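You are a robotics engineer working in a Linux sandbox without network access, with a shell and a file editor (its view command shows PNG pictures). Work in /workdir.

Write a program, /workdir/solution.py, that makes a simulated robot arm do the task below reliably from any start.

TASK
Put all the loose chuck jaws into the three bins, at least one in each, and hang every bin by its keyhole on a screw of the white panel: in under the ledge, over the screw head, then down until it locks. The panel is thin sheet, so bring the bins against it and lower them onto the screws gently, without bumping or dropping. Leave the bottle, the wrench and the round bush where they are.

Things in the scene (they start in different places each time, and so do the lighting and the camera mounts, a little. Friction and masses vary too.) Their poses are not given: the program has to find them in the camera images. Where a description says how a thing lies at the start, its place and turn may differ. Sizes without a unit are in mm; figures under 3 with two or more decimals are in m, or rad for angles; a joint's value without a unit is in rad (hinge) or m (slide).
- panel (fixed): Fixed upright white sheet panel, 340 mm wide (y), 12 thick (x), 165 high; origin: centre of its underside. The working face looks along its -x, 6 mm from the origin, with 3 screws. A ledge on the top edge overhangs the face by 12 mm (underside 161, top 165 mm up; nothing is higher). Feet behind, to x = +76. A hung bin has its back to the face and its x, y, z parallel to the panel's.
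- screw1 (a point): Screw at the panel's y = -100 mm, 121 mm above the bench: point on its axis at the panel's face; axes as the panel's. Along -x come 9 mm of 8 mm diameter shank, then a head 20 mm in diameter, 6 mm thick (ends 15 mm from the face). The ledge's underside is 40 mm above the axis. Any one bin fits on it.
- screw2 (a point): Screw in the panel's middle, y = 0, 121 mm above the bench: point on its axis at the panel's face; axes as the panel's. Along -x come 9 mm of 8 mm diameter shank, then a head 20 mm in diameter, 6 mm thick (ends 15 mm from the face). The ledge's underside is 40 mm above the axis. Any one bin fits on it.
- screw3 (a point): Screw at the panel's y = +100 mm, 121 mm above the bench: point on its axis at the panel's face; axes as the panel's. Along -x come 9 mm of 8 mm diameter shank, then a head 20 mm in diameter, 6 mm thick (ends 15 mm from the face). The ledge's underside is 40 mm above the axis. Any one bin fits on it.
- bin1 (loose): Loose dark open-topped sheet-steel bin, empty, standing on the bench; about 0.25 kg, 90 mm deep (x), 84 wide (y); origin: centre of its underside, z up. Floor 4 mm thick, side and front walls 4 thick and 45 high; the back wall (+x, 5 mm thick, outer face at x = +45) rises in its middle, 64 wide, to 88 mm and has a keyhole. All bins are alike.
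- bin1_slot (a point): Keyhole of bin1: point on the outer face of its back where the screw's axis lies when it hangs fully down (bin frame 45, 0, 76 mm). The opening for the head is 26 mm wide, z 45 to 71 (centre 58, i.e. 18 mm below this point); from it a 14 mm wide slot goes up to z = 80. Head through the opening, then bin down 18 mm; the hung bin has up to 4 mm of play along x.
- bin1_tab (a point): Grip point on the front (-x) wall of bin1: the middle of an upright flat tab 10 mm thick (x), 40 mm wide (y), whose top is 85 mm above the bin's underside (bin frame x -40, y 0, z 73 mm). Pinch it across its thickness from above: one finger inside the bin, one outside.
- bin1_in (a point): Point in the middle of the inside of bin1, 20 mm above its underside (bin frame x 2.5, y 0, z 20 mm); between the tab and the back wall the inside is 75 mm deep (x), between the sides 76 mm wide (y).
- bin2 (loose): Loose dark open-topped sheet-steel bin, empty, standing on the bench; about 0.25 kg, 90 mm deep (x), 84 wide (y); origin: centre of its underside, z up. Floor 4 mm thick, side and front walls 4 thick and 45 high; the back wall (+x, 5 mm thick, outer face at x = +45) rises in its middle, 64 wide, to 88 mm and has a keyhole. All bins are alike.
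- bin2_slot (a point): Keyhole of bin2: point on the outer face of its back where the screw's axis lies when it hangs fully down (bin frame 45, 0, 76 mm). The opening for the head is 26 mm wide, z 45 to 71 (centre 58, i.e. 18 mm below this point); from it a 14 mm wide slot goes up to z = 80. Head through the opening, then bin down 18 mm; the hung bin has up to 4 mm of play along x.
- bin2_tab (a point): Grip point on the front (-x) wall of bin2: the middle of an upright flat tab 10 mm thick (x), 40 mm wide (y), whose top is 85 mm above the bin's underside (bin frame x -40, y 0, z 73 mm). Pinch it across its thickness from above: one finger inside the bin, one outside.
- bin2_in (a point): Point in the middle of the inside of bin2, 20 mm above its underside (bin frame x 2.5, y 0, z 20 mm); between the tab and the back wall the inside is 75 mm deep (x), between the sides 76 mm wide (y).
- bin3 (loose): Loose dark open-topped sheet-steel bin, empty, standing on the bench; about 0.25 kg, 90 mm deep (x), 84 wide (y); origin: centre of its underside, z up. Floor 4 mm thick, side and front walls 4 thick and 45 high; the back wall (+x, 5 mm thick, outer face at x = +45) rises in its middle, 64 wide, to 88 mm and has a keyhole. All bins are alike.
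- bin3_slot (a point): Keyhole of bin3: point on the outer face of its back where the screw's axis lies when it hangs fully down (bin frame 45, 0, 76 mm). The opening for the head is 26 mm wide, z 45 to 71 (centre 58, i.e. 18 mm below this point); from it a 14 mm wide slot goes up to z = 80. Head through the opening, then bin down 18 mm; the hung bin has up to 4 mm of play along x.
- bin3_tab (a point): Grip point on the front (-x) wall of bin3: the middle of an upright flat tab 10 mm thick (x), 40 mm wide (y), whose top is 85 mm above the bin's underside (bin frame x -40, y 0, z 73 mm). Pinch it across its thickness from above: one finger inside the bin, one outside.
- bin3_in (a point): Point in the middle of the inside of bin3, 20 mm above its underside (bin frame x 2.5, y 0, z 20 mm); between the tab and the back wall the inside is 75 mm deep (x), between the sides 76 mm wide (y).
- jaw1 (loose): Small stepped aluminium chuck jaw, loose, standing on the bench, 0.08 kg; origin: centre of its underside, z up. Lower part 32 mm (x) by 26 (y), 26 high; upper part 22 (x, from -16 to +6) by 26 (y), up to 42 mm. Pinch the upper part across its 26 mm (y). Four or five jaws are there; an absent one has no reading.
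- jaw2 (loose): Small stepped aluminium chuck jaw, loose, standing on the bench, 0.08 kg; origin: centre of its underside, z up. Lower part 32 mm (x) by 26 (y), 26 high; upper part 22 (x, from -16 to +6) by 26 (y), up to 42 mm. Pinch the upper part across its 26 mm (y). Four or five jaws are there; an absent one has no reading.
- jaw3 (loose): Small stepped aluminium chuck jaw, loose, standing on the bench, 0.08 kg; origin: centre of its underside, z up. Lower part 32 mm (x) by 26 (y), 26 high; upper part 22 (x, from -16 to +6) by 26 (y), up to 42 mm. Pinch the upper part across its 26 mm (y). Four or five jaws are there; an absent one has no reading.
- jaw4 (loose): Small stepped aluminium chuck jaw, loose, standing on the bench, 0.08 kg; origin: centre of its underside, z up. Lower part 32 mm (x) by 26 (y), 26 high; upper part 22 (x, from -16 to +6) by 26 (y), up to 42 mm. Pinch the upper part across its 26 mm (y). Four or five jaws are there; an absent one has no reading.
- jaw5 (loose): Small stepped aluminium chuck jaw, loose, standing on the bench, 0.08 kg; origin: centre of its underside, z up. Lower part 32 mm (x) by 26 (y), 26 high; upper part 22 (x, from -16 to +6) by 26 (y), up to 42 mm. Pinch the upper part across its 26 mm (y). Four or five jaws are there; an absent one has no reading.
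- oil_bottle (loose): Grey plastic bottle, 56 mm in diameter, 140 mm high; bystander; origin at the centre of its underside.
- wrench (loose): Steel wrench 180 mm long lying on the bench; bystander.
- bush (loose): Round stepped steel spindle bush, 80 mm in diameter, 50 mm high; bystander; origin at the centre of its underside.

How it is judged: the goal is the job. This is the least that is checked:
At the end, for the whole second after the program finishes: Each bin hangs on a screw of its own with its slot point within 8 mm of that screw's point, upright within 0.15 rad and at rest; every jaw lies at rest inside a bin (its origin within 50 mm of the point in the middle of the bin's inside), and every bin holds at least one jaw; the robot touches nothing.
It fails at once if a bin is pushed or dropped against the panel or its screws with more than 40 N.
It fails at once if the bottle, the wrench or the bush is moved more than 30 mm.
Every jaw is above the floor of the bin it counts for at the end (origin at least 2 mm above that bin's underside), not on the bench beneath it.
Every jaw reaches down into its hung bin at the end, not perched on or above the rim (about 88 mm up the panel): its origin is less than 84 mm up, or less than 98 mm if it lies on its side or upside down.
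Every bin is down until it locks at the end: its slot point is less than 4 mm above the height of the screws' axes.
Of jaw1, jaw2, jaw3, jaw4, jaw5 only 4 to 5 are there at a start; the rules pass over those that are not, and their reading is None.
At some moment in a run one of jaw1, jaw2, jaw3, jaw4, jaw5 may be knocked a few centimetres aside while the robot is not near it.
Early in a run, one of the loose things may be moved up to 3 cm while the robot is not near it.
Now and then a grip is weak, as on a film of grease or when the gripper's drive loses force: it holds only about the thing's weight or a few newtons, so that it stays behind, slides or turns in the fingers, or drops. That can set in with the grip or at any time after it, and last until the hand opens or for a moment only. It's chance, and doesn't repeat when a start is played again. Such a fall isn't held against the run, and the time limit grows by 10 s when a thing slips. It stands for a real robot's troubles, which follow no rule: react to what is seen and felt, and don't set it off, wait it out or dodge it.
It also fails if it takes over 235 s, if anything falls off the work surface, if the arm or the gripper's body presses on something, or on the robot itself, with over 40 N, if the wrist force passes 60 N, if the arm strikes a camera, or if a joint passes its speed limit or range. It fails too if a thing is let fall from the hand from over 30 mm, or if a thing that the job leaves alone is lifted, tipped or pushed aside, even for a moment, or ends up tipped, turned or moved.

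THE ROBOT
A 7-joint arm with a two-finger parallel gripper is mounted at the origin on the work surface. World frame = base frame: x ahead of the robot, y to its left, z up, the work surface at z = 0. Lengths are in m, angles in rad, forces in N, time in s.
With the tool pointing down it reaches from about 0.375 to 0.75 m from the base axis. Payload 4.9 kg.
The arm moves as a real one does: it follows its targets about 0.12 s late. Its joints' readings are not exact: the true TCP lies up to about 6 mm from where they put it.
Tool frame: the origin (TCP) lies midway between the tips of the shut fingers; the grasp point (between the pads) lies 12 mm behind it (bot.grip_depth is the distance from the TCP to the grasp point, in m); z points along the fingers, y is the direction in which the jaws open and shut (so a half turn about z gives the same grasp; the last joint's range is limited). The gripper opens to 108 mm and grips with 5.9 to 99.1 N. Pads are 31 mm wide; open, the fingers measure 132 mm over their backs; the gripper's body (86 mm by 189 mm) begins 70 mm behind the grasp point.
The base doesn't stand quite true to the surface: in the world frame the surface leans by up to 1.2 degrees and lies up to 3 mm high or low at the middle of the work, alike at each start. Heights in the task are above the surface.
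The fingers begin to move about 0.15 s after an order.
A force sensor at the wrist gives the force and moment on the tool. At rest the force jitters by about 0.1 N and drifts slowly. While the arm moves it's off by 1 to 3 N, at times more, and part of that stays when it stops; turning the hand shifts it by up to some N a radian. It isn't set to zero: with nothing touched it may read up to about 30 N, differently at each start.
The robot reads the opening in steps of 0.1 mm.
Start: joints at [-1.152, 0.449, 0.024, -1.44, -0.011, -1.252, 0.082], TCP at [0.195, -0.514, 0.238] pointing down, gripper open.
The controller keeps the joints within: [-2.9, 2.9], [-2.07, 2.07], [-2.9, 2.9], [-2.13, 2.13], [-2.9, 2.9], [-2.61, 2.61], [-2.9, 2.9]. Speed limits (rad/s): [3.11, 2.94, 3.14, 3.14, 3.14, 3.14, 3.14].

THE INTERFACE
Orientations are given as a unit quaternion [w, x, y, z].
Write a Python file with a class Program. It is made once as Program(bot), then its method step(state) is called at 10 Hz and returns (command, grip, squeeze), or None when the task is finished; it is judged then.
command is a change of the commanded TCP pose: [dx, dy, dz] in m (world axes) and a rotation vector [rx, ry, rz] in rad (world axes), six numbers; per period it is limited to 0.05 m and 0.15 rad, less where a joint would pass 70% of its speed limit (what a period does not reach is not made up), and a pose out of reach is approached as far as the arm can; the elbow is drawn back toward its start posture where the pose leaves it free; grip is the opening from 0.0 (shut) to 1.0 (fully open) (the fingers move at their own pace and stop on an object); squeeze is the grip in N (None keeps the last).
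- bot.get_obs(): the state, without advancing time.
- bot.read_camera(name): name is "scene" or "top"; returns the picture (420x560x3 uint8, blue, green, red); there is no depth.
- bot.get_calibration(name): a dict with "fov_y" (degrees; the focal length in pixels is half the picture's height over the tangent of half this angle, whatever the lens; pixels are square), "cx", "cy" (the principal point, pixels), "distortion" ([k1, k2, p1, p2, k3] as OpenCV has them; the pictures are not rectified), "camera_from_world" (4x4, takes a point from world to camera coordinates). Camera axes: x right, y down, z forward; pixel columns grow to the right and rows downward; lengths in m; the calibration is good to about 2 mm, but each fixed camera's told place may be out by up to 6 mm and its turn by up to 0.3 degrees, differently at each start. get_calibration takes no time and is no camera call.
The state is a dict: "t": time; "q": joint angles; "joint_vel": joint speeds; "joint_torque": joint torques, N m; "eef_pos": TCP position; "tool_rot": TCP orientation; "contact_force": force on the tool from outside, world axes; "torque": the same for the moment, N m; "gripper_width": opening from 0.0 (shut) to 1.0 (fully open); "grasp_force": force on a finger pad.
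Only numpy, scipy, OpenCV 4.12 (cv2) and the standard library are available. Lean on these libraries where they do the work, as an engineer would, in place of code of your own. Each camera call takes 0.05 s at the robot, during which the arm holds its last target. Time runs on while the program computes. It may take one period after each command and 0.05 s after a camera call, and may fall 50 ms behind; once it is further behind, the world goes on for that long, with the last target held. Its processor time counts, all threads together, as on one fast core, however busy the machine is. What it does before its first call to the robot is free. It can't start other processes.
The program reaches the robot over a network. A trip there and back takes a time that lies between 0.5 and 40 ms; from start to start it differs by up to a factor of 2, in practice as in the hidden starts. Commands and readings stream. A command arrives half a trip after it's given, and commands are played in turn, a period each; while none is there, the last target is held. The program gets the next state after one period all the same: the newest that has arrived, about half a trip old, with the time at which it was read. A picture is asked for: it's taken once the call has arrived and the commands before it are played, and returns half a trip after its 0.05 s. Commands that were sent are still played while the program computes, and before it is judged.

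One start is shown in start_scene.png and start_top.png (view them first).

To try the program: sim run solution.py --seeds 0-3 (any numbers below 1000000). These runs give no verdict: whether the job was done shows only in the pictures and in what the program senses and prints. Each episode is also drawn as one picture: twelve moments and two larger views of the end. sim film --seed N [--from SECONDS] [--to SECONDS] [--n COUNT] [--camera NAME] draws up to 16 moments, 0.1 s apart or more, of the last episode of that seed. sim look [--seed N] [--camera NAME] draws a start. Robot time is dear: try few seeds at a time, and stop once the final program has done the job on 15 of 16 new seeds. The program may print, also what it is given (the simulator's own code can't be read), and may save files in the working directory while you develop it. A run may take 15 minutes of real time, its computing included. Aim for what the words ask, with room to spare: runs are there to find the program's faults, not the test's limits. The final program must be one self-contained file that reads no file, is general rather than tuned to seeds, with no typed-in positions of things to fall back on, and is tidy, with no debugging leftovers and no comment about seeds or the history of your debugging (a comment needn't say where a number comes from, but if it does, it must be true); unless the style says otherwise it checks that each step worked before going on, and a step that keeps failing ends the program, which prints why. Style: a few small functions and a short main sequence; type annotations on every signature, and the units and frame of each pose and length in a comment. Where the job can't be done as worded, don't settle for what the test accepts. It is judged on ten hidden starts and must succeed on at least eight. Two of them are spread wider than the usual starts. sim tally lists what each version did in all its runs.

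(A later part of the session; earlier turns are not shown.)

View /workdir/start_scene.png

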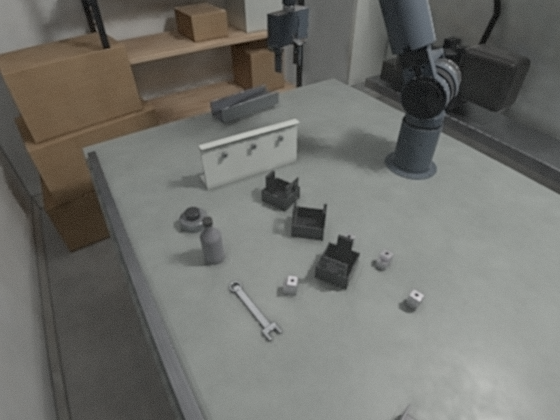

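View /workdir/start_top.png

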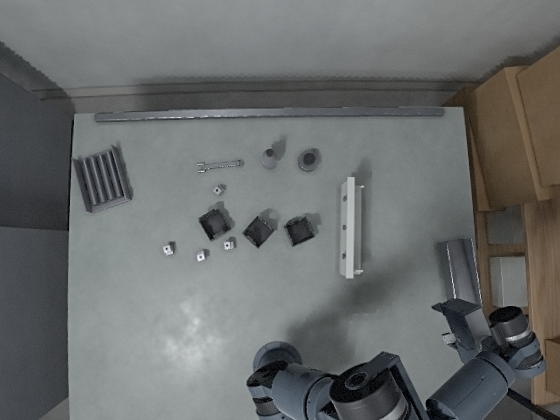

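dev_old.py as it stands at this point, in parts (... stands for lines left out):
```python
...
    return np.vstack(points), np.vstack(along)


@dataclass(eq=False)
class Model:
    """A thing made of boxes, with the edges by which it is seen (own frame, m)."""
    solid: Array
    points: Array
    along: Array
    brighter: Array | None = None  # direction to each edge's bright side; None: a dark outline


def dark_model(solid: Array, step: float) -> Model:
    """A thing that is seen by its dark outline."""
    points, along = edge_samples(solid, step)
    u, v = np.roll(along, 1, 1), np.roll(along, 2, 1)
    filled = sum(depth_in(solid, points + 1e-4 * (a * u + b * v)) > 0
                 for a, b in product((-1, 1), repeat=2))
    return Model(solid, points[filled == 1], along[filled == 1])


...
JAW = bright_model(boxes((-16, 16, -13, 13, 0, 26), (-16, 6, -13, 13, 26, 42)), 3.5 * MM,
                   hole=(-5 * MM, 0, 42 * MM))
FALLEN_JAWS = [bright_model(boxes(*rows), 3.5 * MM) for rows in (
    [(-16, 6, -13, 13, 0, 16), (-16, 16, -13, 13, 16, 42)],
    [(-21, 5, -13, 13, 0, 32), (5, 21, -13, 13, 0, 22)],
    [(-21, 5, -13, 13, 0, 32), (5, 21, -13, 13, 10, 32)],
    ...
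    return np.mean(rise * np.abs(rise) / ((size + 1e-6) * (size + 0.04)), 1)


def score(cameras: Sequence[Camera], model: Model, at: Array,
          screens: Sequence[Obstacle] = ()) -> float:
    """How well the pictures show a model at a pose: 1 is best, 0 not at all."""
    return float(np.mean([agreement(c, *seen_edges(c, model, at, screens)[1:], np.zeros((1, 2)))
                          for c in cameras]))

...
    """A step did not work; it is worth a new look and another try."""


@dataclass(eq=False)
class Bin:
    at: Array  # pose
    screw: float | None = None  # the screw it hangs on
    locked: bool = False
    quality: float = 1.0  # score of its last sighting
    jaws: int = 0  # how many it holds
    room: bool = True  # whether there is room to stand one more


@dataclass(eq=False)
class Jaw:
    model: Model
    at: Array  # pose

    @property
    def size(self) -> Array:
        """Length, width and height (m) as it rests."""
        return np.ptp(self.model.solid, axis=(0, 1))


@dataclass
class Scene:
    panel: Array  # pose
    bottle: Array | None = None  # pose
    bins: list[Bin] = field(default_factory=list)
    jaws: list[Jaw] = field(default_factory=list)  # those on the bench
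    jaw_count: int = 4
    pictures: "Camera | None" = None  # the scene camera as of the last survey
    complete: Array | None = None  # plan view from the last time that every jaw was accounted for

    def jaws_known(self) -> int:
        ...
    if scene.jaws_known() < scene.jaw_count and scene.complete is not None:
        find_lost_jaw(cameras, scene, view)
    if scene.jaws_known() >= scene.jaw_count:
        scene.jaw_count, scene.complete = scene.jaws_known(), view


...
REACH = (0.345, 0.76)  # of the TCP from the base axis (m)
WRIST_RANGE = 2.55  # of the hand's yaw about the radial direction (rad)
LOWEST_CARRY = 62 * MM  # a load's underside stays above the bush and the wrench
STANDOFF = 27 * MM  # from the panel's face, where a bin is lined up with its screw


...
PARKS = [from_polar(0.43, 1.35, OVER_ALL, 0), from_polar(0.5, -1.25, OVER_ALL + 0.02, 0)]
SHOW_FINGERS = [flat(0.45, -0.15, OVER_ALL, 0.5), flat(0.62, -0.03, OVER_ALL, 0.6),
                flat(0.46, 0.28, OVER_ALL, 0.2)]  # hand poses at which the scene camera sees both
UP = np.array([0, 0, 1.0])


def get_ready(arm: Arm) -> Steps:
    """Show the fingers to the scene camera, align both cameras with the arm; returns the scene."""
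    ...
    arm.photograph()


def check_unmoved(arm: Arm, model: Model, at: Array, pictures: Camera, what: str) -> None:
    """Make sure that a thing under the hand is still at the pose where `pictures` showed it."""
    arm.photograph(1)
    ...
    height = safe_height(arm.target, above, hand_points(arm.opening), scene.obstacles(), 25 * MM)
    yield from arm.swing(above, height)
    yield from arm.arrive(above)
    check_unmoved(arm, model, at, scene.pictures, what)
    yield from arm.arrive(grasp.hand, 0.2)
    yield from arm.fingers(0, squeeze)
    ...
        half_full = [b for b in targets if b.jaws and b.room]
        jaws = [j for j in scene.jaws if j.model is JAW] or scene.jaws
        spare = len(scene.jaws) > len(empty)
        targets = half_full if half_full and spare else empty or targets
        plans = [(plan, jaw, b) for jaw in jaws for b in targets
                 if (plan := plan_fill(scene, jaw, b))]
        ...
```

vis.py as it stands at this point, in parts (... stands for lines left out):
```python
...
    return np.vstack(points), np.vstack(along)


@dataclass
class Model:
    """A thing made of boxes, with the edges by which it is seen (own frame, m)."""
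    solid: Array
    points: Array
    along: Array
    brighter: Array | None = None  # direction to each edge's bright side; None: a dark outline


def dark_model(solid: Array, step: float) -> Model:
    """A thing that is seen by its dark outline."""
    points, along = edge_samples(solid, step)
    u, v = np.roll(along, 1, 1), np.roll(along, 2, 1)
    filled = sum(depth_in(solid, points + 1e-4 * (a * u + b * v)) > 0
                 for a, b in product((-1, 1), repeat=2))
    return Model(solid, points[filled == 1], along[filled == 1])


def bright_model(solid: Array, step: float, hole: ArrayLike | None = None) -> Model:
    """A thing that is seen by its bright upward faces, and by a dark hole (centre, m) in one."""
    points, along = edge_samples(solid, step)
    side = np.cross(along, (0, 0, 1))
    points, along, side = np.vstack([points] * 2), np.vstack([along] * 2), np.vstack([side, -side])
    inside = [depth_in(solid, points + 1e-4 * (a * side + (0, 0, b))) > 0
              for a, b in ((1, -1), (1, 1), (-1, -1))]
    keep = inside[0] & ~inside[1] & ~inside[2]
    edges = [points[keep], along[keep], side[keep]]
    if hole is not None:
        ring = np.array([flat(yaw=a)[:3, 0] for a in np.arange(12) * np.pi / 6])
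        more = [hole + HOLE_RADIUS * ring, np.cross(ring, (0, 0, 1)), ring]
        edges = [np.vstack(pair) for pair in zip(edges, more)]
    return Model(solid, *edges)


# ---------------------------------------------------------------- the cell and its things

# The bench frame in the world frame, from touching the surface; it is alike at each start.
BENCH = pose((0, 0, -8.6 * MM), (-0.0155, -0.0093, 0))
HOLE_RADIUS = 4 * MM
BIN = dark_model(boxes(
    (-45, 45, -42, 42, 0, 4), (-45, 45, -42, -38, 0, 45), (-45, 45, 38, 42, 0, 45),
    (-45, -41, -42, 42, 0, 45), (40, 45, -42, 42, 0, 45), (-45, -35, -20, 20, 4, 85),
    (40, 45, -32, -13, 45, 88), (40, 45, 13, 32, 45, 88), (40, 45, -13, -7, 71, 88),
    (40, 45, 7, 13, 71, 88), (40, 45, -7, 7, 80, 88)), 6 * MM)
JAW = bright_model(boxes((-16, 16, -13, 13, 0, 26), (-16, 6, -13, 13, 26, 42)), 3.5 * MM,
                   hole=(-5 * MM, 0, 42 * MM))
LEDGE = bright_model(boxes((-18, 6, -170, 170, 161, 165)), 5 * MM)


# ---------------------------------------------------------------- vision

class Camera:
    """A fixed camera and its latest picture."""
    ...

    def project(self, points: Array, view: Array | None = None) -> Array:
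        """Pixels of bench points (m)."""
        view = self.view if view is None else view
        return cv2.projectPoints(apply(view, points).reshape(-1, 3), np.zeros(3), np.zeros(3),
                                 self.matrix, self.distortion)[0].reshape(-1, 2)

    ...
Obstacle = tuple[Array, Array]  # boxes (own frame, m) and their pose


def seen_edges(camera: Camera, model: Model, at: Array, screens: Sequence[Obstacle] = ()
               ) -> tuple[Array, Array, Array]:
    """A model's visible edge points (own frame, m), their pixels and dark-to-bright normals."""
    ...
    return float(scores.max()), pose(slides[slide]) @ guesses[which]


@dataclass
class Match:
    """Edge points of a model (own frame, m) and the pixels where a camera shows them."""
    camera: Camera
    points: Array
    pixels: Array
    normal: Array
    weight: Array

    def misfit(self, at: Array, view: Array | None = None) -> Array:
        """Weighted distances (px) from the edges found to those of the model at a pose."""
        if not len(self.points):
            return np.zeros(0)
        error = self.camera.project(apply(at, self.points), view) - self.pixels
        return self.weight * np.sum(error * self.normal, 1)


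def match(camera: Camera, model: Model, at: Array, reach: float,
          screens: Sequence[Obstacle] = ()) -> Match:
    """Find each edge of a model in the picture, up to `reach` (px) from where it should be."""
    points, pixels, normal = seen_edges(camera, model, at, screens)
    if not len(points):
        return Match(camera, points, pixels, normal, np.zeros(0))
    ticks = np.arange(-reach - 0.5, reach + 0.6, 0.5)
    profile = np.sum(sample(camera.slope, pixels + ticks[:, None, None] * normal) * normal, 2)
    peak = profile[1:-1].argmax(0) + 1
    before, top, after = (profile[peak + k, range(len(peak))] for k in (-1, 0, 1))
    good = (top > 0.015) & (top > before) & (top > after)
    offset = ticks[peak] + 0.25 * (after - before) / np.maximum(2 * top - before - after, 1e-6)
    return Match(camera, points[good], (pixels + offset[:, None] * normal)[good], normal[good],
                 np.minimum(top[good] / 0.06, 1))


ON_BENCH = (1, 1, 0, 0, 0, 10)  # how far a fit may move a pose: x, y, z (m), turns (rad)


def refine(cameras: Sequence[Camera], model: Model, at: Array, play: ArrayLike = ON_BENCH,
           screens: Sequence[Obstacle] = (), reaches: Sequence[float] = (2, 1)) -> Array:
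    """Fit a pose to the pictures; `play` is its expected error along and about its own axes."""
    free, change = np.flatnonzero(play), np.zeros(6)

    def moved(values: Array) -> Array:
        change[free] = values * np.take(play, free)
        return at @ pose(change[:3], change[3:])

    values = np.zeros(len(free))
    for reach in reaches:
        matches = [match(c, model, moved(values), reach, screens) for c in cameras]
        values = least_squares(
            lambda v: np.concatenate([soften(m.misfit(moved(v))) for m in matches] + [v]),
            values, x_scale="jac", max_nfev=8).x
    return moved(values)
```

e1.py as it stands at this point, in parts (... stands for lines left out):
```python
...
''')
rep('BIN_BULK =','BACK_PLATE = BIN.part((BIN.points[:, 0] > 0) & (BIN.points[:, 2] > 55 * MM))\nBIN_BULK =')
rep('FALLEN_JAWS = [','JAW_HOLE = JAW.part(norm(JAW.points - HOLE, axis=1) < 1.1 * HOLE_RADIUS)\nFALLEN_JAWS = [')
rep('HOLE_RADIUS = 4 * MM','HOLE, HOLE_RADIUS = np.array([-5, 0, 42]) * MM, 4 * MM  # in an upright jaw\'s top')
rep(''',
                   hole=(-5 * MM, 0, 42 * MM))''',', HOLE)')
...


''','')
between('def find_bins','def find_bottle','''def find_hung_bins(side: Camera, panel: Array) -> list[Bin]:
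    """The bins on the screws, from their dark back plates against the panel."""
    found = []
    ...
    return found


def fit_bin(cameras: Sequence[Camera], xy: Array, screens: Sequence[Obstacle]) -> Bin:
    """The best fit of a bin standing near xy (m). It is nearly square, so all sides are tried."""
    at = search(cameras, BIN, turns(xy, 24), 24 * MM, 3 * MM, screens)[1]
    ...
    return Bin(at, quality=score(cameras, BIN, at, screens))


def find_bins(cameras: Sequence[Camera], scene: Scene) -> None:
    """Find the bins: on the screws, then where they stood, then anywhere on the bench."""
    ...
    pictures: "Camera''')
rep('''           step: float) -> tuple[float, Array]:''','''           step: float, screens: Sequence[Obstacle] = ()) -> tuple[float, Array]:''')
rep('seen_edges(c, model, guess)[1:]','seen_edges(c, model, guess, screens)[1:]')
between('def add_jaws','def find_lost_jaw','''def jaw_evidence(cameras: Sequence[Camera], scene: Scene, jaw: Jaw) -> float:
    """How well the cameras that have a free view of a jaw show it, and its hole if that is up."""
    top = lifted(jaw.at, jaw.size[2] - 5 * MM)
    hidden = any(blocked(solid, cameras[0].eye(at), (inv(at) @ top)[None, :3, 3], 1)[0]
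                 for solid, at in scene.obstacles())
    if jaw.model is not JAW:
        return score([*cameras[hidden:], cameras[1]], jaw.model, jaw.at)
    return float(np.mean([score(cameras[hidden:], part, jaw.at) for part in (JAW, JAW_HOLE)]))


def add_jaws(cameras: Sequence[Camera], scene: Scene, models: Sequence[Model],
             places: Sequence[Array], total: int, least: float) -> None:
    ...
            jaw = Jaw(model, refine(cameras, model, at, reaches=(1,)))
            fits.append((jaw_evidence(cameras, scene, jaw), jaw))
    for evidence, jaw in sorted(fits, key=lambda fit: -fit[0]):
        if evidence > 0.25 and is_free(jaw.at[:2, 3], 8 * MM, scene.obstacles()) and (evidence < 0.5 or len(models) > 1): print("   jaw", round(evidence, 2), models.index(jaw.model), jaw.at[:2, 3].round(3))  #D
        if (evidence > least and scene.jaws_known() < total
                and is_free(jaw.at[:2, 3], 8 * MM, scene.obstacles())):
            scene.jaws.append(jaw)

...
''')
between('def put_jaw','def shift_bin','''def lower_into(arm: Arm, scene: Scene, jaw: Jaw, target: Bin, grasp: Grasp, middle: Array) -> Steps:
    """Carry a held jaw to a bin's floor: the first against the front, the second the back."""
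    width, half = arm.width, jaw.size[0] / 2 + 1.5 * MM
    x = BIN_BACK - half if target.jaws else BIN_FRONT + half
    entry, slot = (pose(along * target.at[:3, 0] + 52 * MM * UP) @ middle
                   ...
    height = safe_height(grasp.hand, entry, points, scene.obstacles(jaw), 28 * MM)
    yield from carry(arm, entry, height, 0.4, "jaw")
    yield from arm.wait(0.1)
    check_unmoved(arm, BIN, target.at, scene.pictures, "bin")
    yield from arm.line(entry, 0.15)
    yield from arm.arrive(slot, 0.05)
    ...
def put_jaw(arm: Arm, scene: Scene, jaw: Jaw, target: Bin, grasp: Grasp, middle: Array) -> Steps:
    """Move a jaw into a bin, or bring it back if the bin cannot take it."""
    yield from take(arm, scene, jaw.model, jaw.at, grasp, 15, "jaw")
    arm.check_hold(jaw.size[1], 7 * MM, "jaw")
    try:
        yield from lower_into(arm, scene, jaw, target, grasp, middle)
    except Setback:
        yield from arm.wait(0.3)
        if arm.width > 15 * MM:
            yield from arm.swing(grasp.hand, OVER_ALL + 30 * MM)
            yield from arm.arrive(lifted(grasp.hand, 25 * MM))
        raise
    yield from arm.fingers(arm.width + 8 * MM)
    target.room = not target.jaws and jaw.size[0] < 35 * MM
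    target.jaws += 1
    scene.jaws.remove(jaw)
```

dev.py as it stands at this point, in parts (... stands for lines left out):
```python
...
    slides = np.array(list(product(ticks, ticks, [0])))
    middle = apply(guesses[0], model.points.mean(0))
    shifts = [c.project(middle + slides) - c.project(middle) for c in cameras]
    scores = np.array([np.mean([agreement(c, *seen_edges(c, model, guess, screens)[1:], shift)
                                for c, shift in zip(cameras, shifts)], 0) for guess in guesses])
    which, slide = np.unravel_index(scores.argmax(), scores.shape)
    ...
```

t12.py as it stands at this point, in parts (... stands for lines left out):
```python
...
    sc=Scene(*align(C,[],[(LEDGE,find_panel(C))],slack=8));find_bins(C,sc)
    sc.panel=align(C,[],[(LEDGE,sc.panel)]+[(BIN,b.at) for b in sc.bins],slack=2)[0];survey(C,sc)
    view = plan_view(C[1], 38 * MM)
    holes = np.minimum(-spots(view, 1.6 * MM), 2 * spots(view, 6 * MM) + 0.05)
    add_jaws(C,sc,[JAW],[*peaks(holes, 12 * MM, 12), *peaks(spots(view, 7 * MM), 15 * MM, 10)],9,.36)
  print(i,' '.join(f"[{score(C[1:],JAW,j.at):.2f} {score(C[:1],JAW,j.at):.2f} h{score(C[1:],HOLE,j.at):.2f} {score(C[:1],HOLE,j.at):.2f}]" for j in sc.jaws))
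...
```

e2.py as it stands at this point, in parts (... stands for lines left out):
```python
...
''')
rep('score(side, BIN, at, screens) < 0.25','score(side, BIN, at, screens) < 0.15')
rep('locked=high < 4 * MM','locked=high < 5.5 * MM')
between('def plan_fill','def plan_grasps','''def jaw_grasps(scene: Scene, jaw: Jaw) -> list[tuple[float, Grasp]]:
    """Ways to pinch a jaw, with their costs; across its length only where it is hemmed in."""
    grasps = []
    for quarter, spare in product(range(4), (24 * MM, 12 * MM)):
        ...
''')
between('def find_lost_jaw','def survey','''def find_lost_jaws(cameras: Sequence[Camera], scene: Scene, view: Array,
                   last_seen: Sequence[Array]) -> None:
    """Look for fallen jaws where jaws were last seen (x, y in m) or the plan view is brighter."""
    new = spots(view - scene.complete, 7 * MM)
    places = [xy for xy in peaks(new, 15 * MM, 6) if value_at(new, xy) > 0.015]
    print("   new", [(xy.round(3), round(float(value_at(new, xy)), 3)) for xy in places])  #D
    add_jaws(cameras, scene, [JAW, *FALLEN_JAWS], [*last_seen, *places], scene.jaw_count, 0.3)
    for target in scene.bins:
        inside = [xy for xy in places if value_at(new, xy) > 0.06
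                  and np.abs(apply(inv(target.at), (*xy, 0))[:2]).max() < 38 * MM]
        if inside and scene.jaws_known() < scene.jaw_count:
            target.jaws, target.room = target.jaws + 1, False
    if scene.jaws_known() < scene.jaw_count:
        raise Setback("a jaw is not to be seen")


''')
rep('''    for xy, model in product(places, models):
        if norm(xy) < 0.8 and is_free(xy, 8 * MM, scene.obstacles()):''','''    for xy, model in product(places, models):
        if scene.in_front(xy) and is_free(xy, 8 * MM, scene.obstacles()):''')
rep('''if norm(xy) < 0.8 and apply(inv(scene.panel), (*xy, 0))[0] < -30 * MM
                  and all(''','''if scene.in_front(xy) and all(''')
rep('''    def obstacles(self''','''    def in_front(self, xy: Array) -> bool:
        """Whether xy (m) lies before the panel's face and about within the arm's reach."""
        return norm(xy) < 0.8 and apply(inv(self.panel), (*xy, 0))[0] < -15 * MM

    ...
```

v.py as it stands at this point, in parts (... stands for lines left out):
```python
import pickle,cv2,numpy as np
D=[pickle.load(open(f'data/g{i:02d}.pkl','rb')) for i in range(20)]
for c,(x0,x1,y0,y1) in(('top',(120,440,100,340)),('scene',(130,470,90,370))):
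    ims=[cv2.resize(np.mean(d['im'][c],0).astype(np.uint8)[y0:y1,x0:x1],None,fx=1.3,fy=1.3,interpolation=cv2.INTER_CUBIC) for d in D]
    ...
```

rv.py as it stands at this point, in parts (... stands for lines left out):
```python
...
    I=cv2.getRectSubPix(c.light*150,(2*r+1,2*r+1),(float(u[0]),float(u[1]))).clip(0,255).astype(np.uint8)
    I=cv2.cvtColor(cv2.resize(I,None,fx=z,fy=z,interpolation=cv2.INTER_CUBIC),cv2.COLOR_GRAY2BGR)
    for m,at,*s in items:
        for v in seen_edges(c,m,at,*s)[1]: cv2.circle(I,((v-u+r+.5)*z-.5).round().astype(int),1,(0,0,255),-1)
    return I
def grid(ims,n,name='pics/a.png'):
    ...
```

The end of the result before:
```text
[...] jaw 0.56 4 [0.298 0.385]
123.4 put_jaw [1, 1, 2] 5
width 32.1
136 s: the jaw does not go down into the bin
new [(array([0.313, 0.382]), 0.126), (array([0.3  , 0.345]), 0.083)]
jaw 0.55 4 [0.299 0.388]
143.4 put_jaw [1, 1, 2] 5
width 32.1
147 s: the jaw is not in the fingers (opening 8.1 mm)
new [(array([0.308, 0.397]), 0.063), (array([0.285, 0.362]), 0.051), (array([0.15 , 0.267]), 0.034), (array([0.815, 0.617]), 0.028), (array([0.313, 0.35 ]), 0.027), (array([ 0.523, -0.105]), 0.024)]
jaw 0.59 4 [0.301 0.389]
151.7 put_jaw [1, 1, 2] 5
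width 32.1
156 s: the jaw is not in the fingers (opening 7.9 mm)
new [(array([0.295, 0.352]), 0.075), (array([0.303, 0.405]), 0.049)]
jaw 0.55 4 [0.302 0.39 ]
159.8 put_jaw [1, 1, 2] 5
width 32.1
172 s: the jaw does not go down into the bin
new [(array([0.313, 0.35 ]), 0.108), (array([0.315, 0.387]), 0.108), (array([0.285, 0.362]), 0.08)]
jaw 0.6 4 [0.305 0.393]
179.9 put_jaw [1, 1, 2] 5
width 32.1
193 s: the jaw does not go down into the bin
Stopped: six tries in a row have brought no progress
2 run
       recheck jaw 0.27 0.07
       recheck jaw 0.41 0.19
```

```bash
cd /workdir; export OMP_NUM_THREADS=1 OPENBLAS_NUM_THREADS=1; python3 - <<'E'
from rv import *
import io,contextlib
for n in(10,11):
    L=shots(n,'logs');f0=L[0][0]['contact_force'];print(n,[(round(s['t'],1),round(norm(s['contact_force']-f0))) for s,_,_ in L if norm(s['contact_force']-f0)>24][::3])
ims=[]
C=cams([s for s in shots(11) if s['n']==2][3]);at=refine(C,JAW,search(C,JAW,turns([.755,.152],24),.004,.001)[1],reaches=(1,))
ims+=[crop(c,[.755,.152,.03],25,7,[(JAW,at)]) for c in C];print([[round(score([c],m,at),2) for m in(JAW,JAW_HOLE)] for c in C])
ims+=[crop(c,[.3,.45,.02],25,7) for c in C]
C=cams([s for s in shots(10) if s['n']==2][1]);ims+=[crop(c,[.29,.495,.02],25,7) for c in C]
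C=cams([s for s in shots(10) if s['n']==2][-1]);ims+=[crop(c,[.52,-.03,.02],44,4)[:356,:356] for c in C]
ims=[cv2.resize(i,(400,400)) for i in ims];grid(ims,4)
for n in range(4,12):
    C=cams([s for s in shots(n) if s['n']==2][1])
    with contextlib.redirect_stdout(io.StringIO()):
        sc=Scene(find_panel(C));C=cams(shots(n)[3]);V=cams([s for s in shots(n) if s['n']==2][1])
        for c,v in zip(C,V):c.view=v.view
        survey(C,sc)
    print(n,[round(jaw_evidence(C,sc,j),2) for j in sc.jaws])
E
```

View /workdir/pics/a.png

```text
10 [(43.0, 38), (43.3, 49)]
11 [(40.5, 31), (40.8, 47)]
[[0.5, 0.65], [0.21, 0.04]]
4 [0.8, 0.84, 0.82, 0.8]
5 [0.74, 0.78, 0.79, 0.76]
6 [0.75, 0.72, 0.75, 0.68]
7 [0.83, 0.82, 0.8, 0.78, 0.74]
8 [0.75, 0.72, 0.75, 0.68]
9 [0.73, 0.82, 0.77, 0.75, 0.8]
10 [0.78, 0.79, 0.73, 0.83, 0.8]
11 [0.78, 0.82, 0.78, 0.77, 0.79]
```

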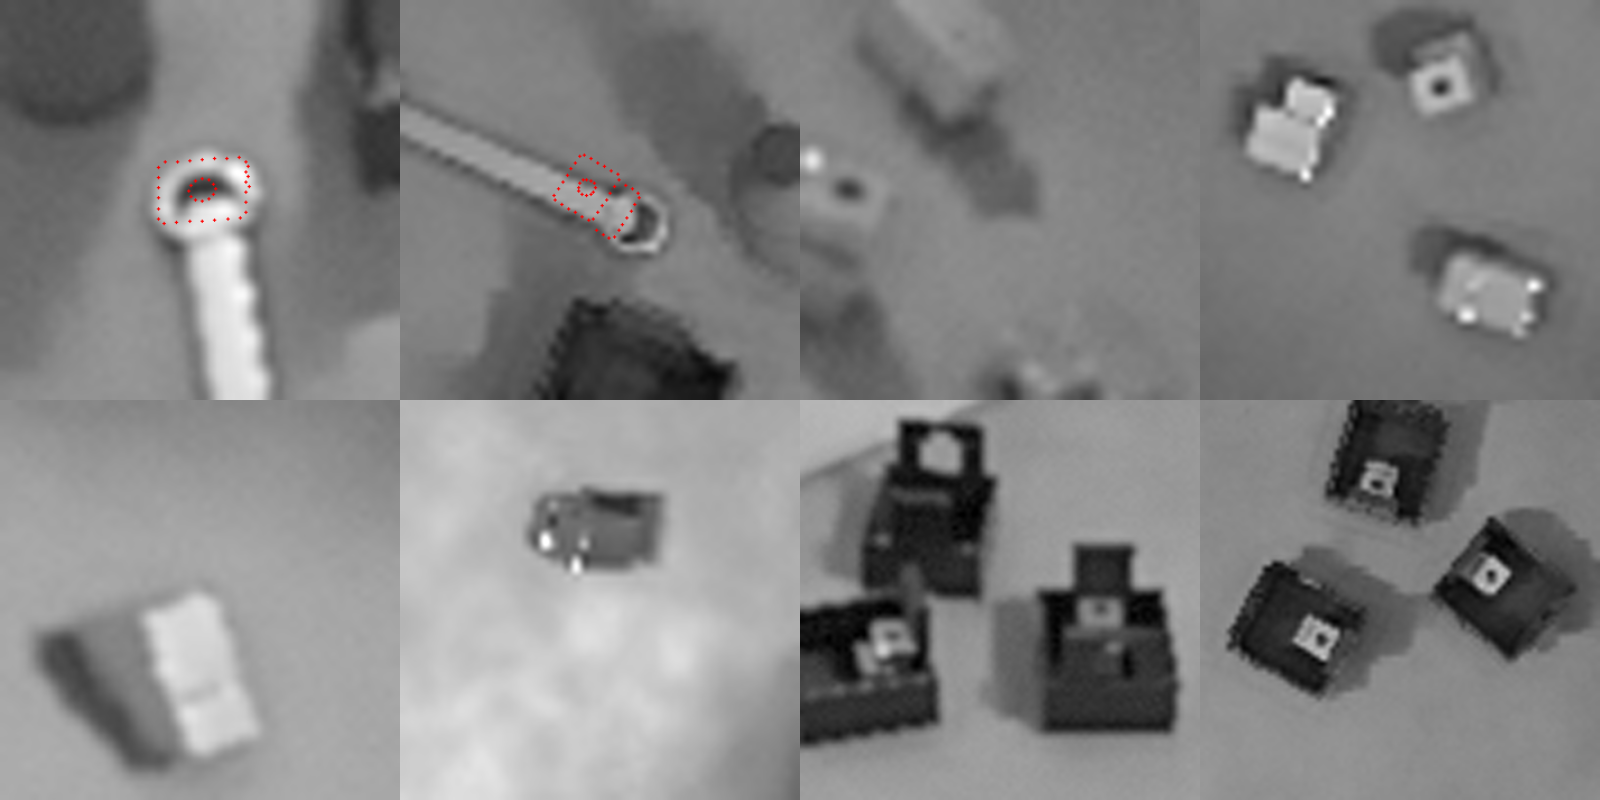

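```bash
cd /workdir; export OMP_NUM_THREADS=1 OPENBLAS_NUM_THREADS=1; cat > e4.py <<'E'
exec(open('ed.py').read())
between('@dataclass(eq=False)\nclass Model','def dark_model','''@dataclass(eq=False)
class Model:
    """A thing made of boxes, with the edges by which it is seen (own frame, m)."""
    solid: Array
    points: Array
    along: Array
    brighter: Array  # direction to each edge's bright side; zero on a dark outline
    shiny: Array  # edges whose bright side, being metal, may also look dark

    def part(self, keep: Array) -> "Model":
        """The same thing, seen by some of its edge points only."""
        return Model(self.solid, self.points[keep], self.along[keep], self.brighter[keep],
                     self.shiny[keep])


''')
rep('''    return Model(solid, points[filled == 1], along[filled == 1])''','''    return Model(solid, points, along, 0 * along, np.zeros(len(points), bool)).part(filled == 1)''')
between('def bright_model','# ---------------------------------------------------------------- the cell','''def bright_model(solid: Array, step: float, shiny: bool) -> Model:
    """A thing that is seen by its bright upward faces."""
    points, along = edge_samples(solid, step)
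    points, along = np.vstack([points, points]), np.vstack([along, -along])
    side = np.cross(along, UP)
    inner, above, outer = (depth_in(solid, points + 1e-4 * (a * side + b * UP)) > 0
                           for a, b in ((1, -1), (1, 1), (-1, -1)))
    model = Model(solid, points, along, side, np.full(len(points), shiny))
    return model.part(inner & ~above & ~outer)


def with_hole(model: Model, centre: Array, radius: float) -> Model:
    """A model with a dark hole (centre and radius in m, own frame) in an upward face."""
    ring = np.array([flat(yaw=a)[:3, 0] for a in np.arange(12) * np.pi / 6])
    return Model(model.solid, np.vstack([model.points, centre + radius * ring]),
                 np.vstack([model.along, np.cross(ring, UP)]), np.vstack([model.brighter, ring]),
                 np.r_[model.shiny, np.zeros(len(ring), bool)])


''')
rep('UP = np.array([0, 0, 1.0])\n','')
rep('MM = 1e-3\n','MM = 1e-3\nUP = np.array([0, 0, 1.0])\n')
between('HOLE, HOLE_RADIUS','    [(-16, 6, -13, 13, 0, 16)','''JAW = with_hole(bright_model(boxes((-16, 16, -13, 13, 0, 26), (-16, 6, -13, 13, 26, 42)),
                             3.5 * MM, True), np.array([-5, 0, 42]) * MM, 4 * MM)
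JAW_HOLE = JAW.part(~JAW.shiny)
FALLEN_JAWS = [bright_model(boxes(*rows), 3.5 * MM, True) for rows in (
''')
rep('161, 165)), 5 * MM)','161, 165)), 5 * MM, False)')
between('def seen_edges','def score(','''@dataclass
class Edges:
    """Edge points of a model (own frame, m), with their pixels and dark-to-bright normals."""
    camera: Camera
    points: Array
    pixels: Array
    normal: Array
    shiny: Array

    def contrast(self, shifts: Array) -> Array:
        """How well the picture shows each edge, -1 to 1, as [shift (px) of them all, edge]."""
        slope = sample(self.camera.slope, self.pixels + shifts[:, None])
        rise, size = np.sum(slope * self.normal, 2), norm(slope, axis=2)
        return rise * np.abs(rise) / ((size + 1e-6) * (size + 0.04))

    def agreement(self, shifts: Array) -> Array:
        """For each shift (px), how well the picture shows the edges: 1 is best, 0 not at all."""
        if not len(self.points):
            return np.zeros(len(shifts))
        contrast = self.contrast(shifts)
        metal = contrast @ self.shiny
        return (contrast @ ~self.shiny + np.maximum(metal, -0.8 * metal)) / len(self.points)


def seen_edges(camera: Camera, model: Model, at: Array, screens: Sequence[Obstacle] = ()) -> Edges:
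    """The edges that a camera sees of a model at a pose, but for those in line with `screens`."""
    eye, points = camera.eye(at), model.points
    across = np.cross(model.along, points - eye)
    across /= norm(across, axis=1, keepdims=True)
    if model.brighter.any():
        across *= np.sign(np.sum(across * model.brighter, 1))[:, None]
        keep = ~blocked(model.solid, eye, points, 0.999)
        if model is LEDGE:  # seen from the front, its thin side cannot be told from its top
            keep &= (model.brighter[:, 0] < 0.5) | (eye[0] > -0.6 * eye[2])
    else:
        left, right = (blocked(model.solid, eye, points + s * 1e-4 * across) for s in (1, -1))
        across *= np.where(left, -1, 1)[:, None]
        keep = left != right
        keep[keep] = ~blocked(model.solid, eye, (points + 4 * MM * across)[keep])
    for (solid, frame), shift in product(screens, (-4 * MM, 4 * MM)):
        there = apply(inv(frame) @ at, points + shift * across)
        keep &= ~blocked(solid, camera.eye(frame), there)
    ends = np.vstack([points, points + MM * across, points + MM * model.along])[np.tile(keep, 3)]
    pixels, beside, ahead = np.split(camera.project(apply(at, ends)), 3)
    normal = (ahead - pixels)[:, ::-1] * (1, -1)
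    normal *= np.sign(np.sum(normal * (beside - pixels), 1))[:, None]
    normal /= norm(normal, axis=1, keepdims=True) + 1e-12
    return Edges(camera, points[keep], pixels, normal, model.shiny[keep])


''')
rep('''        view = self.view if view is None else view
        return cv2''','''        if not points.size:
            return np.zeros((0, 2))
        view = self.view if view is None else view
        return cv2''')
rep('''        if not len(self.points):
            return np.zeros(0)
        error''','''        error''')
rep('agreement(c, *seen_edges(c, model, at, screens)[1:], np.zeros((1, 2)))','seen_edges(c, model, at, screens).agreement(np.zeros((1, 2)))')
rep('agreement(c, *seen_edges(c, model, guess, screens)[1:], shift)','seen_edges(c, model, guess, screens).agreement(shift)')
between('    points, pixels, normal = seen_edges','    ticks = np.arange(-reach','''    edges = seen_edges(camera, model, at, screens)
    points, normal = edges.points, edges.normal
    if not len(points):
        return Match(camera, points, edges.pixels, normal, np.zeros(0))
    shifts = np.array(list(product(range(-slack, slack + 1), repeat=2)))
    shift = shifts[edges.agreement(shifts).argmax()]
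    if edges.contrast(shift[None])[0] @ edges.shiny < 0:
        normal[edges.shiny] *= -1
    pixels = edges.pixels + shift
''')
between('def fit_bin','def find_bins','''def faces_right_way(side: Camera, at: Array, turned: Array, screens: Sequence[Obstacle]) -> bool:
    """Whether the picture is darker where a bin would be at one pose only than at the other."""
    ticks = np.arange(-130, 130, 2) * MM
    points = apply(at, np.stack(np.meshgrid(ticks, ticks, 50 * MM), 3).reshape(-1, 3))
    first, second, *others = [blocked(solid, side.eye(frame), apply(inv(frame), points))
                              for solid, frame in [(BIN.solid, at), (BIN.solid, turned), *screens]]
    differs = (first != second) & ~np.any(others, 0)
    if len(set(first[differs])) < 2:
        return True
    light = sample(side.light, side.project(points[differs])[None])[0]
    print("   way", round(float(light[first[differs]].mean() - light[second[differs]].mean()), 2), first[differs].sum(), second[differs].sum())  #D
    return light[first[differs]].mean() < light[second[differs]].mean()


def fit_bin(cameras: Sequence[Camera], xy: Array, screens: Sequence[Obstacle]) -> Bin:
    """The best fit of a bin standing near xy (m). It is nearly square, so all sides are tried."""
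    at = search(cameras, BIN, turns(xy, 24), 24 * MM, 3 * MM, screens)[1]
    fits = [refine(cameras, BIN, at @ turn, ON_BENCH, screens) for turn in turns((0, 0), 4)]
    best = np.argmax([score([cameras[0], *cameras], BIN, fit, screens) for fit in fits])
    at, turned = fits[best], fits[best - 2]
    at = at if faces_right_way(cameras[0], at, turned, screens) else turned
    return Bin(at, quality=score(cameras, BIN, at, screens))


''')
between('    if jaw.model is not JAW:\n        return score','def add_jaws','''    parts = (JAW, JAW_HOLE) if jaw.model is JAW else (jaw.model,)
    return float(np.mean([score([*cameras[hidden:], cameras[1]], part, jaw.at) for part in parts]))


''')
between('    holes = np.minimum(','    if scene.jaws_known() < scene.jaw_count:\n        if scene','''    holes = np.minimum(-spots(view, 1.6 * MM), 2 * np.abs(spots(view, 6 * MM)) + 0.03)
    places = [*open_places(scene, peaks(holes, 12 * MM, 60))[:12],
              *open_places(scene, peaks(spots(view, 7 * MM), 15 * MM, 30))[:8]]
    add_jaws(cameras, scene, [JAW], places, 5, 0.45)
''')
rep('''    for xy, model in product(places, models):
        if scene.in_front(xy) and is_free(xy, 8 * MM, scene.obstacles()):
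            at = search(cameras, model, turns(xy, 24), 7.5 * MM, 1.5 * MM)[1]
            jaw = Jaw(model, refine(cameras, model, at, reaches=(1,)))
            fits.append((jaw_evidence(cameras, scene, jaw), jaw))
''','''    for xy, model in product(open_places(scene, places), models):
        at = search(cameras, model, turns(xy, 24), 7.5 * MM, 1.5 * MM)[1]
        jaw = Jaw(model, refine(cameras, model, at, reaches=(1,)))
        fits.append((jaw_evidence(cameras, scene, jaw), jaw))
''')
rep('def add_jaws','''def open_places(scene: Scene, places: Sequence[Array]) -> list[Array]:
    """Those of some places (x, y in m) at which a jaw could be that is not yet known."""
    return [xy for xy in places if scene.in_front(xy) and is_free(xy, 8 * MM, scene.obstacles())]


def add_jaws''')
rep('''        if (evidence > least and scene.jaws_known() < total
                and is_free(jaw.at[:2, 3], 8 * MM, scene.obstacles())):''','''        if evidence > least and scene.jaws_known() < total and open_places(scene, [jaw.at[:2, 3]]):''')
rep('evidence > 0.25 and is_free','evidence > 0.33 and is_free');rep('(evidence < 0.5 or','(evidence < 0.6 or')
between('    new = spots(view - scene.complete','    if scene.jaws_known() < scene.jaw_count:\n        raise','''    new = spots(view - scene.complete, 7 * MM)
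    places = [xy for xy in peaks(np.abs(new), 15 * MM, 12) if abs(value_at(new, xy)) > 0.02]
    print("   new", [(*xy.round(3).tolist(), round(float(value_at(new, xy)), 2)) for xy in places[:5]])  #D
    add_jaws(cameras, scene, [JAW, *FALLEN_JAWS], open_places(scene, [*last_seen, *places])[:7],
             scene.jaw_count, 0.36)
    for target in scene.bins:
        inside = [xy for xy in places if value_at(new, xy) > 0.08
                  and np.abs(apply(inv(target.at), (*xy, 0))[:2]).max() < 40 * MM]
        if inside and scene.jaw_dropped and scene.jaws_known() < scene.jaw_count:
            target.jaws, target.room = target.jaws + 1, False
''')
rep('or the plan view is brighter','or the plan view has changed')
rep("        scene.jaw_count, scene.complete = scene.jaws_known(), view","        scene.jaw_count, scene.complete, scene.jaw_dropped = scene.jaws_known(), view, False")
rep("    complete: Array | None","    jaw_dropped: bool = False\n    doubted: list[Array] = field(default_factory=list)  # poses of things that seemed to have moved\n    complete: Array | None")
rep('''        if arm.width > 15 * MM:
''','''        scene.jaw_dropped = arm.width < 15 * MM
        if not scene.jaw_dropped:
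''')
between('def check_unmoved','def take(','''def check_unmoved(arm: Arm, scene: Scene, model: Model, at: Array, what: str) -> None:
    """Make sure that a thing under the hand is still at its pose, unless a survey confirmed it."""
    if any(norm((at - earlier)[:3, 3]) < 3 * MM for earlier in scene.doubted):
        return
    arm.photograph(1)
    hand = [(np.vstack([BODY, boxes((-22, 22, -45, 45, -25, 82))]), arm.at)]
    before, now = (score([camera], model, at, hand) for camera in (scene.pictures, arm.cameras[0]))
    print("   recheck", what, round(before, 2), round(now, 2))  #D
    if now < 0.5 * before - 0.04:
        scene.doubted.append(at)
        raise Setback(f"the {what} seems to have moved")


''')
rep('check_unmoved(arm, model, at, scene.pictures, what)','check_unmoved(arm, scene, model, at, what)')
rep('check_unmoved(arm, BIN, target.at, scene.pictures, "bin")','check_unmoved(arm, scene, BIN, target.at, "bin")')
# lengthwise / crosswise
rep('''        return np.ptp(self.model.solid, axis=(0, 1))
''','''        return np.ptp(self.model.solid, axis=(0, 1))

    def in_hand(self, grip: Array) -> Array:
        """Its size (m) along and between the pads, with the hand at `grip` (jaw frame)."""
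        return np.abs(self.size @ grip[:3, :3])[:2]
''')
between('    """Ways to pinch a jaw','def plan_grasps','''    """Ways to pinch a jaw, with their costs: best across y, or across x if it lies down."""
    grasps = []
    for quarter, spare in product(range(4), (24 * MM, 12 * MM)):
        across_x = quarter % 2
        grip = flat(0, 0, max(12 * MM, jaw.size[2] - (24 + 6 * across_x) * MM), quarter * np.pi / 2)
        opening = jaw.in_hand(grip)[1] + spare
        room = clearance(jaw.at @ grip, opening, scene.obstacles(jaw))
        if room > MM:
            awkward = across_x != (jaw.size[0] > SLOT_LENGTH)
            cost = 5 * awkward + 2000 * max(0, 7 * MM - room) - 200 * spare
            grasps.append((cost, Grasp(jaw.at @ grip, opening, grip)))
    return grasps


def plan_fill(scene: Scene, jaw: Jaw, target: Bin) -> tuple[float, Grasp, Array] | None:
    """Cost, grasp, and the hand pose that would stand a jaw on the bench at a bin's middle."""
    options = []
    for (cost, grasp), way in product(jaw_grasps(scene, jaw), both_ways(np.eye(4))):
        held, (length, width) = lifted(way, grasp.grip[2, 3]), jaw.in_hand(grasp.grip)
        if (length < SLOT_LENGTH or not target.jaws) and all(
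                clearance(target.at @ flat(x, 0, BIN_FLOOR) @ held, width + 8 * MM,
                          scene.obstacles(target)) > 7 * MM for x in (-20 * MM, 25 * MM)):
            first, second = polar(grasp.hand)[3], polar(target.at @ held)[3]
            options.append((cost + abs(first) + abs(first - second), grasp, target.at @ held))
    return min(options, key=lambda option: option[0], default=None)


''')
rep('STANDOFF =','SLOT_LENGTH = 35 * MM  # two jaws up to this long fit in a bin, one behind the other\nSTANDOFF =')
rep('width, half = arm.width, jaw.size[0] / 2 + 1.5 * MM','width, half = arm.width, max(jaw.in_hand(grasp.grip)[0], 31 * MM) / 2 + 1.5 * MM')
rep('arm.check_hold(jaw.size[1], 7 * MM, "jaw")','arm.check_hold(32 * MM, 14 * MM, "jaw")')
rep('arm.width + 8 * MM)\n    target.room = not target.jaws and jaw.size[0] < 35 * MM','arm.width + 6 * MM)\n    target.room = not target.jaws and jaw.in_hand(grasp.grip)[0] < SLOT_LENGTH')
rep('else empty or targets','else empty or [b for b in targets if b.jaws < 2]')
save()
E
python3 e4.py; sed -i 's/seen_edges(c,m,at,\*s)\[1\]/seen_edges(c,m,at,*s).pixels/' rv.py; cat > t14.py <<'E'
from rv import *
import io,contextlib,time,re
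from multiprocessing import Pool
def f(i):
  with contextlib.redirect_stdout(io.StringIO()) as o:
    if i<20:
        d=pickle.load(open(f'data/g{i:02d}.pkl','rb'))
        C=[Camera(d['cal'][c]) for c in('scene','top')]
        for c,n in zip(C,('scene','top')): c.load(d['im'][n][:2])
        sc=Scene(*align(C,[],[(LEDGE,find_panel(C))],slack=8));find_bins(C,sc)
        sc.panel=align(C,[],[(LEDGE,sc.panel)]+[(BIN,b.at) for b in sc.bins],slack=2)[0];survey(C,sc)
        sc.panel=align(C,[],[(LEDGE,sc.panel)]+[(BIN,b.at) for b in sc.bins]+[(j.model,j.at) for j in sc.jaws])[0]
    else:
        S=[s for s in shots(i-16) if s['n']==2];C=cams(S[0])
        for c,v in zip(C,cams(S[1])):c.view=v.view
        sc=Scene(refine(C,LEDGE,find_panel(C)));survey(C,sc)
    print('@@');sc.bins = [fit_bin(C, b.at[:2, 3], sc.obstacles(b)[1:4]) for b in sc.bins];t=time.process_time();survey(C,sc);t=time.process_time()-t
  print(i,round(t,2),re.sub(r'\s+',' ',o.getvalue().split('@@')[1]),[round(jaw_evidence(C,sc,j),2) for j in sc.jaws],sc.bottle[:2,3].round(2))
Pool(4).map(f,range(28))
S=[s for s in shots(10) if s['n']==2];S2=[s for s in shots(11) if s['n']==2]
for S in(S,S2):
    C=cams(S[0])
    for c,v in zip(C,cams(S[1])):c.view=v.view
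    sc=Scene(refine(C,LEDGE,find_panel(C)));survey(C,sc)
    for s in S[1:3]:
        t=time.process_time()
        try: survey(cams(s),sc)
        except Setback as e: print(e)
        print(time.process_time()-t,[([JAW,*FALLEN_JAWS].index(j.model),j.at[:2,3].round(3)) for j in sc.jaws])
E
python3 t14.py
```

```text
6 0.8  way -0.27 137 81 way -0.28 332 261 way -0.21 51 90  [0.82, 0.77, 0.8, 0.75] [0.73 0.06]
7 0.81  way 0.02 42 101 way -0.42 181 234 way -0.44 281 350 jaw 0.35 0 [0.747 0.122]  [0.81, 0.79, 0.77, 0.78, 0.78] [0.75 0.06]
10 0.82  way -0.33 241 197 way -0.16 42 68 way -0.38 373 266  [0.83, 0.7, 0.76, 0.7] [0.77 0.06]
11 1.26  way -0.3 70 134 way -0.93 216 364 way -0.78 207 310 jaw 0.34 0 [0.508 0.344] jaw 0.34 0 [0.508 0.344]  [0.76, 0.38] [0.78 0.06]
22 0.76  way -0.49 364 202 way -0.6 163 291 way -0.38 207 129  [0.75, 0.72, 0.75, 0.68] [0.76 0.05]
23 0.81  way -0.26 205 169 way -0.79 131 235 way -0.25 161 109  [0.83, 0.82, 0.8, 0.78, 0.74] [0.78 0.02]
4 0.81  way -0.16 369 211 way -0.23 102 32 way -0.22 53 100  [0.82, 0.82, 0.81, 0.79] [0.75 0.02]
5 0.8  way -0.47 165 279 way -0.5 245 289 way -0.35 129 92  [0.8, 0.78, 0.77, 0.79] [0.76 0.04]
8 0.74  way -0.65 161 291 way -0.24 373 203 way -0.43 207 129  [0.74, 0.71, 0.74, 0.72] [0.76 0.05]
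9 0.78  way -0.5 395 239 way -0.83 217 333 way 0.03 39 80  [0.79, 0.79, 0.72, 0.78, 0.8] [0.79 0.03]
16 0.77  way -0.2 54 135 way -0.39 145 96 way -0.43 225 171  [0.82, 0.83, 0.81, 0.81, 0.83] [ 0.77 -0.  ]
17 1.31  way -0.38 117 181 way -0.8 146 279 way -0.06 66 62 hung 0.1 0.33 17.3 0.017 jaw 0.38 0 [ 0.74 -0.088] jaw 0.38 0 [ 0.74 -0.088]  [0.7, 0.42] [0.76 0.04]
2 0.83  way -0.23 216 167 way -0.25 159 109 way -0.8 131 236 jaw 0.37 0 [0.753 0.206]  [0.83, 0.82, 0.8, 0.79, 0.76] [0.78 0.02]
3 0.84  way -0.77 213 355 way -0.21 89 54 way -0.4 127 75 jaw 0.36 0 [0.566 0.384]  [0.84, 0.8, 0.82, 0.81] [ 0.76 -0.01]
14 0.81  way -0.74 144 259 way -0.55 399 235 way -0.23 139 49 jaw 0.35 0 [ 0.795 -0.086]  [0.78, 0.82, 0.75, 0.83, 0.77] [0.76 0.04]
15 0.77  way -0.28 227 166 way -0.51 204 269 way -0.3 158 112  [0.83, 0.83, 0.78, 0.71] [0.74 0.07]
20 0.79  way -0.21 90 53 way -0.77 212 368 way -0.39 128 77  [0.84, 0.8, 0.82, 0.8] [ 0.75 -0.01]
21 0.8  way -0.46 111 111 way -0.71 163 287 way -0.5 238 282  [0.79, 0.78, 0.74, 0.76] [0.76 0.04]
26 0.82  way -0.53 396 240 way -0.85 217 341 way -0.1 37 46  [0.78, 0.79, 0.73, 0.82, 0.79] [0.79 0.03]
27 0.82  way 0.08 43 91 way -0.39 181 242 way -0.44 286 352  [0.82, 0.78, 0.78, 0.78, 0.79] [0.75 0.06]
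0 0.82  way -0.12 31 80 way -0.1 115 57 way -0.43 203 156 hung -0.1 0.2 -6.4 0.066  [0.78, 0.82, 0.82, 0.82] [0.8  0.03]
1 0.82  way -0.31 206 163 way -0.37 157 110 way -0.58 232 262 jaw 0.38 0 [0.734 0.236]  [0.77, 0.74, 0.7, 0.78, 0.8] [0.79 0.03]
12 0.83  way -0.16 94 61 way -0.3 158 109 way -0.41 278 164 jaw 0.35 0 [ 0.726 -0.143]  [0.84, 0.83, 0.82, 0.78] [0.77 0.11]
13 0.78  way -0.28 127 158 way -0.47 254 203 way -0.23 46 52  [0.8, 0.81, 0.84, 0.83] [0.77 0.04]
18 0.77  way -0.39 89 140 way -0.12 97 33 way -0.27 361 250 jaw 0.34 0 [0.747 0.129]  [0.78, 0.69, 0.67, 0.66] [0.8  0.07]
19 0.79  way -0.36 197 110 way -0.67 168 263 way 0.03 80 146  [0.78, 0.78, 0.77, 0.72, 0.76] [0.76 0.08]
24 0.78  way -0.49 364 202 way -0.6 163 291 way -0.38 207 129  [0.75, 0.72, 0.75, 0.68] [0.76 0.05]
25 0.8  way -0.26 135 90 way -0.29 309 262 way -0.2 54 91  [0.82, 0.77, 0.8, 0.75] [0.73 0.06]
   panel [0.03, 0.04, 0.09, 0.11, 0.73]
   way -0.85 216 340
   way 0.03 52 74
   way -0.52 397 239
   way -0.0 207 252
   way 0.12 244 450
   bin 0.71 [ 0.524 -0.114]
   bin 0.64 [0.495 0.057]
   bin 0.61 [ 0.635 -0.021]
   bin 0.27 [ 0.766 -0.096]
   bin 0.21 [0.188 0.157]
   bottle [(0.57, 0.793, 0.027), (0.5, 0.793, 0.032), (0.4, 0.748, -0.098), (0.3, 0.748, -0.09)]
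   jaw 0.39 0 [0.331 0.513]
   new [(0.333, 0.475, -0.27), (0.578, 0.375, 0.24), (0.573, 0.402, -0.2), (0.15, 0.275, -0.05), (0.223, 0.357, -0.05)]
a jaw is not to be seen
1.7285023090000005 [(0, array([0.525, 0.152])), (0, array([0.638, 0.322])), (0, array([0.458, 0.329])), (0, array([0.47, 0.26]))]
   jaw 0.35 0 [0.306 0.376]
   new [(0.3, 0.37, 0.34), (0.313, 0.347, -0.27), (0.335, 0.475, -0.27), (0.635, 0.297, 0.25), (0.578, 0.375, 0.24)]
   jaw 0.57 4 [0.294 0.38 ]
a jaw is not to be seen
1.7154573800000001 [(0, array([0.525, 0.153])), (0, array([0.457, 0.328])), (0, array([0.472, 0.259])), (4, array([0.294, 0.38 ]))]
   panel [0.05, 0.11, 0.13, 0.3, 0.6]
   way -0.32 435 484
   way 0.07 43 82
   way -0.45 324 248
   way -0.45 327 247
   way 0.0 41 106
   bin 0.61 [0.648 0.138]
   bin 0.6 [0.647 0.138]
   bin 0.58 [0.498 0.037]
   bin 0.58 [0.498 0.037]
   bin 0.54 [ 0.445 -0.1  ]
   bottle [(0.93, 0.753, 0.06), (0.92, 0.753, 0.062), (0.36, 0.783, 0.102), (0.34, 0.79, 0.1)]
   new [(0.263, 0.407, 0.19), (0.52, 0.19, 0.18), (0.285, 0.422, -0.15), (0.523, 0.26, -0.15), (0.64, 0.342, 0.14)]
   jaw 0.67 3 [0.261 0.404]
1.981201574 [(0, array([0.669, 0.258])), (0, array([0.508, 0.241])), (0, array([0.406, 0.329])), (0, array([0.362, 0.426])), (3, array([0.261, 0.404]))]
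   jaw 0.33 0 [0.754 0.176]
   new [(0.343, 0.49, 0.23), (0.688, 0.277, 0.14), (0.668, 0.252, -0.11)]
   jaw 0.67 3 [0.26  0.404]
   jaw 0.46 5 [0.335 0.497]
1.6286063420000012 [(0, array([0.405, 0.329])), (0, array([0.508, 0.241])), (0, array([0.363, 0.426])), (3, array([0.26 , 0.404])), (5, array([0.335, 0.497]))]
```

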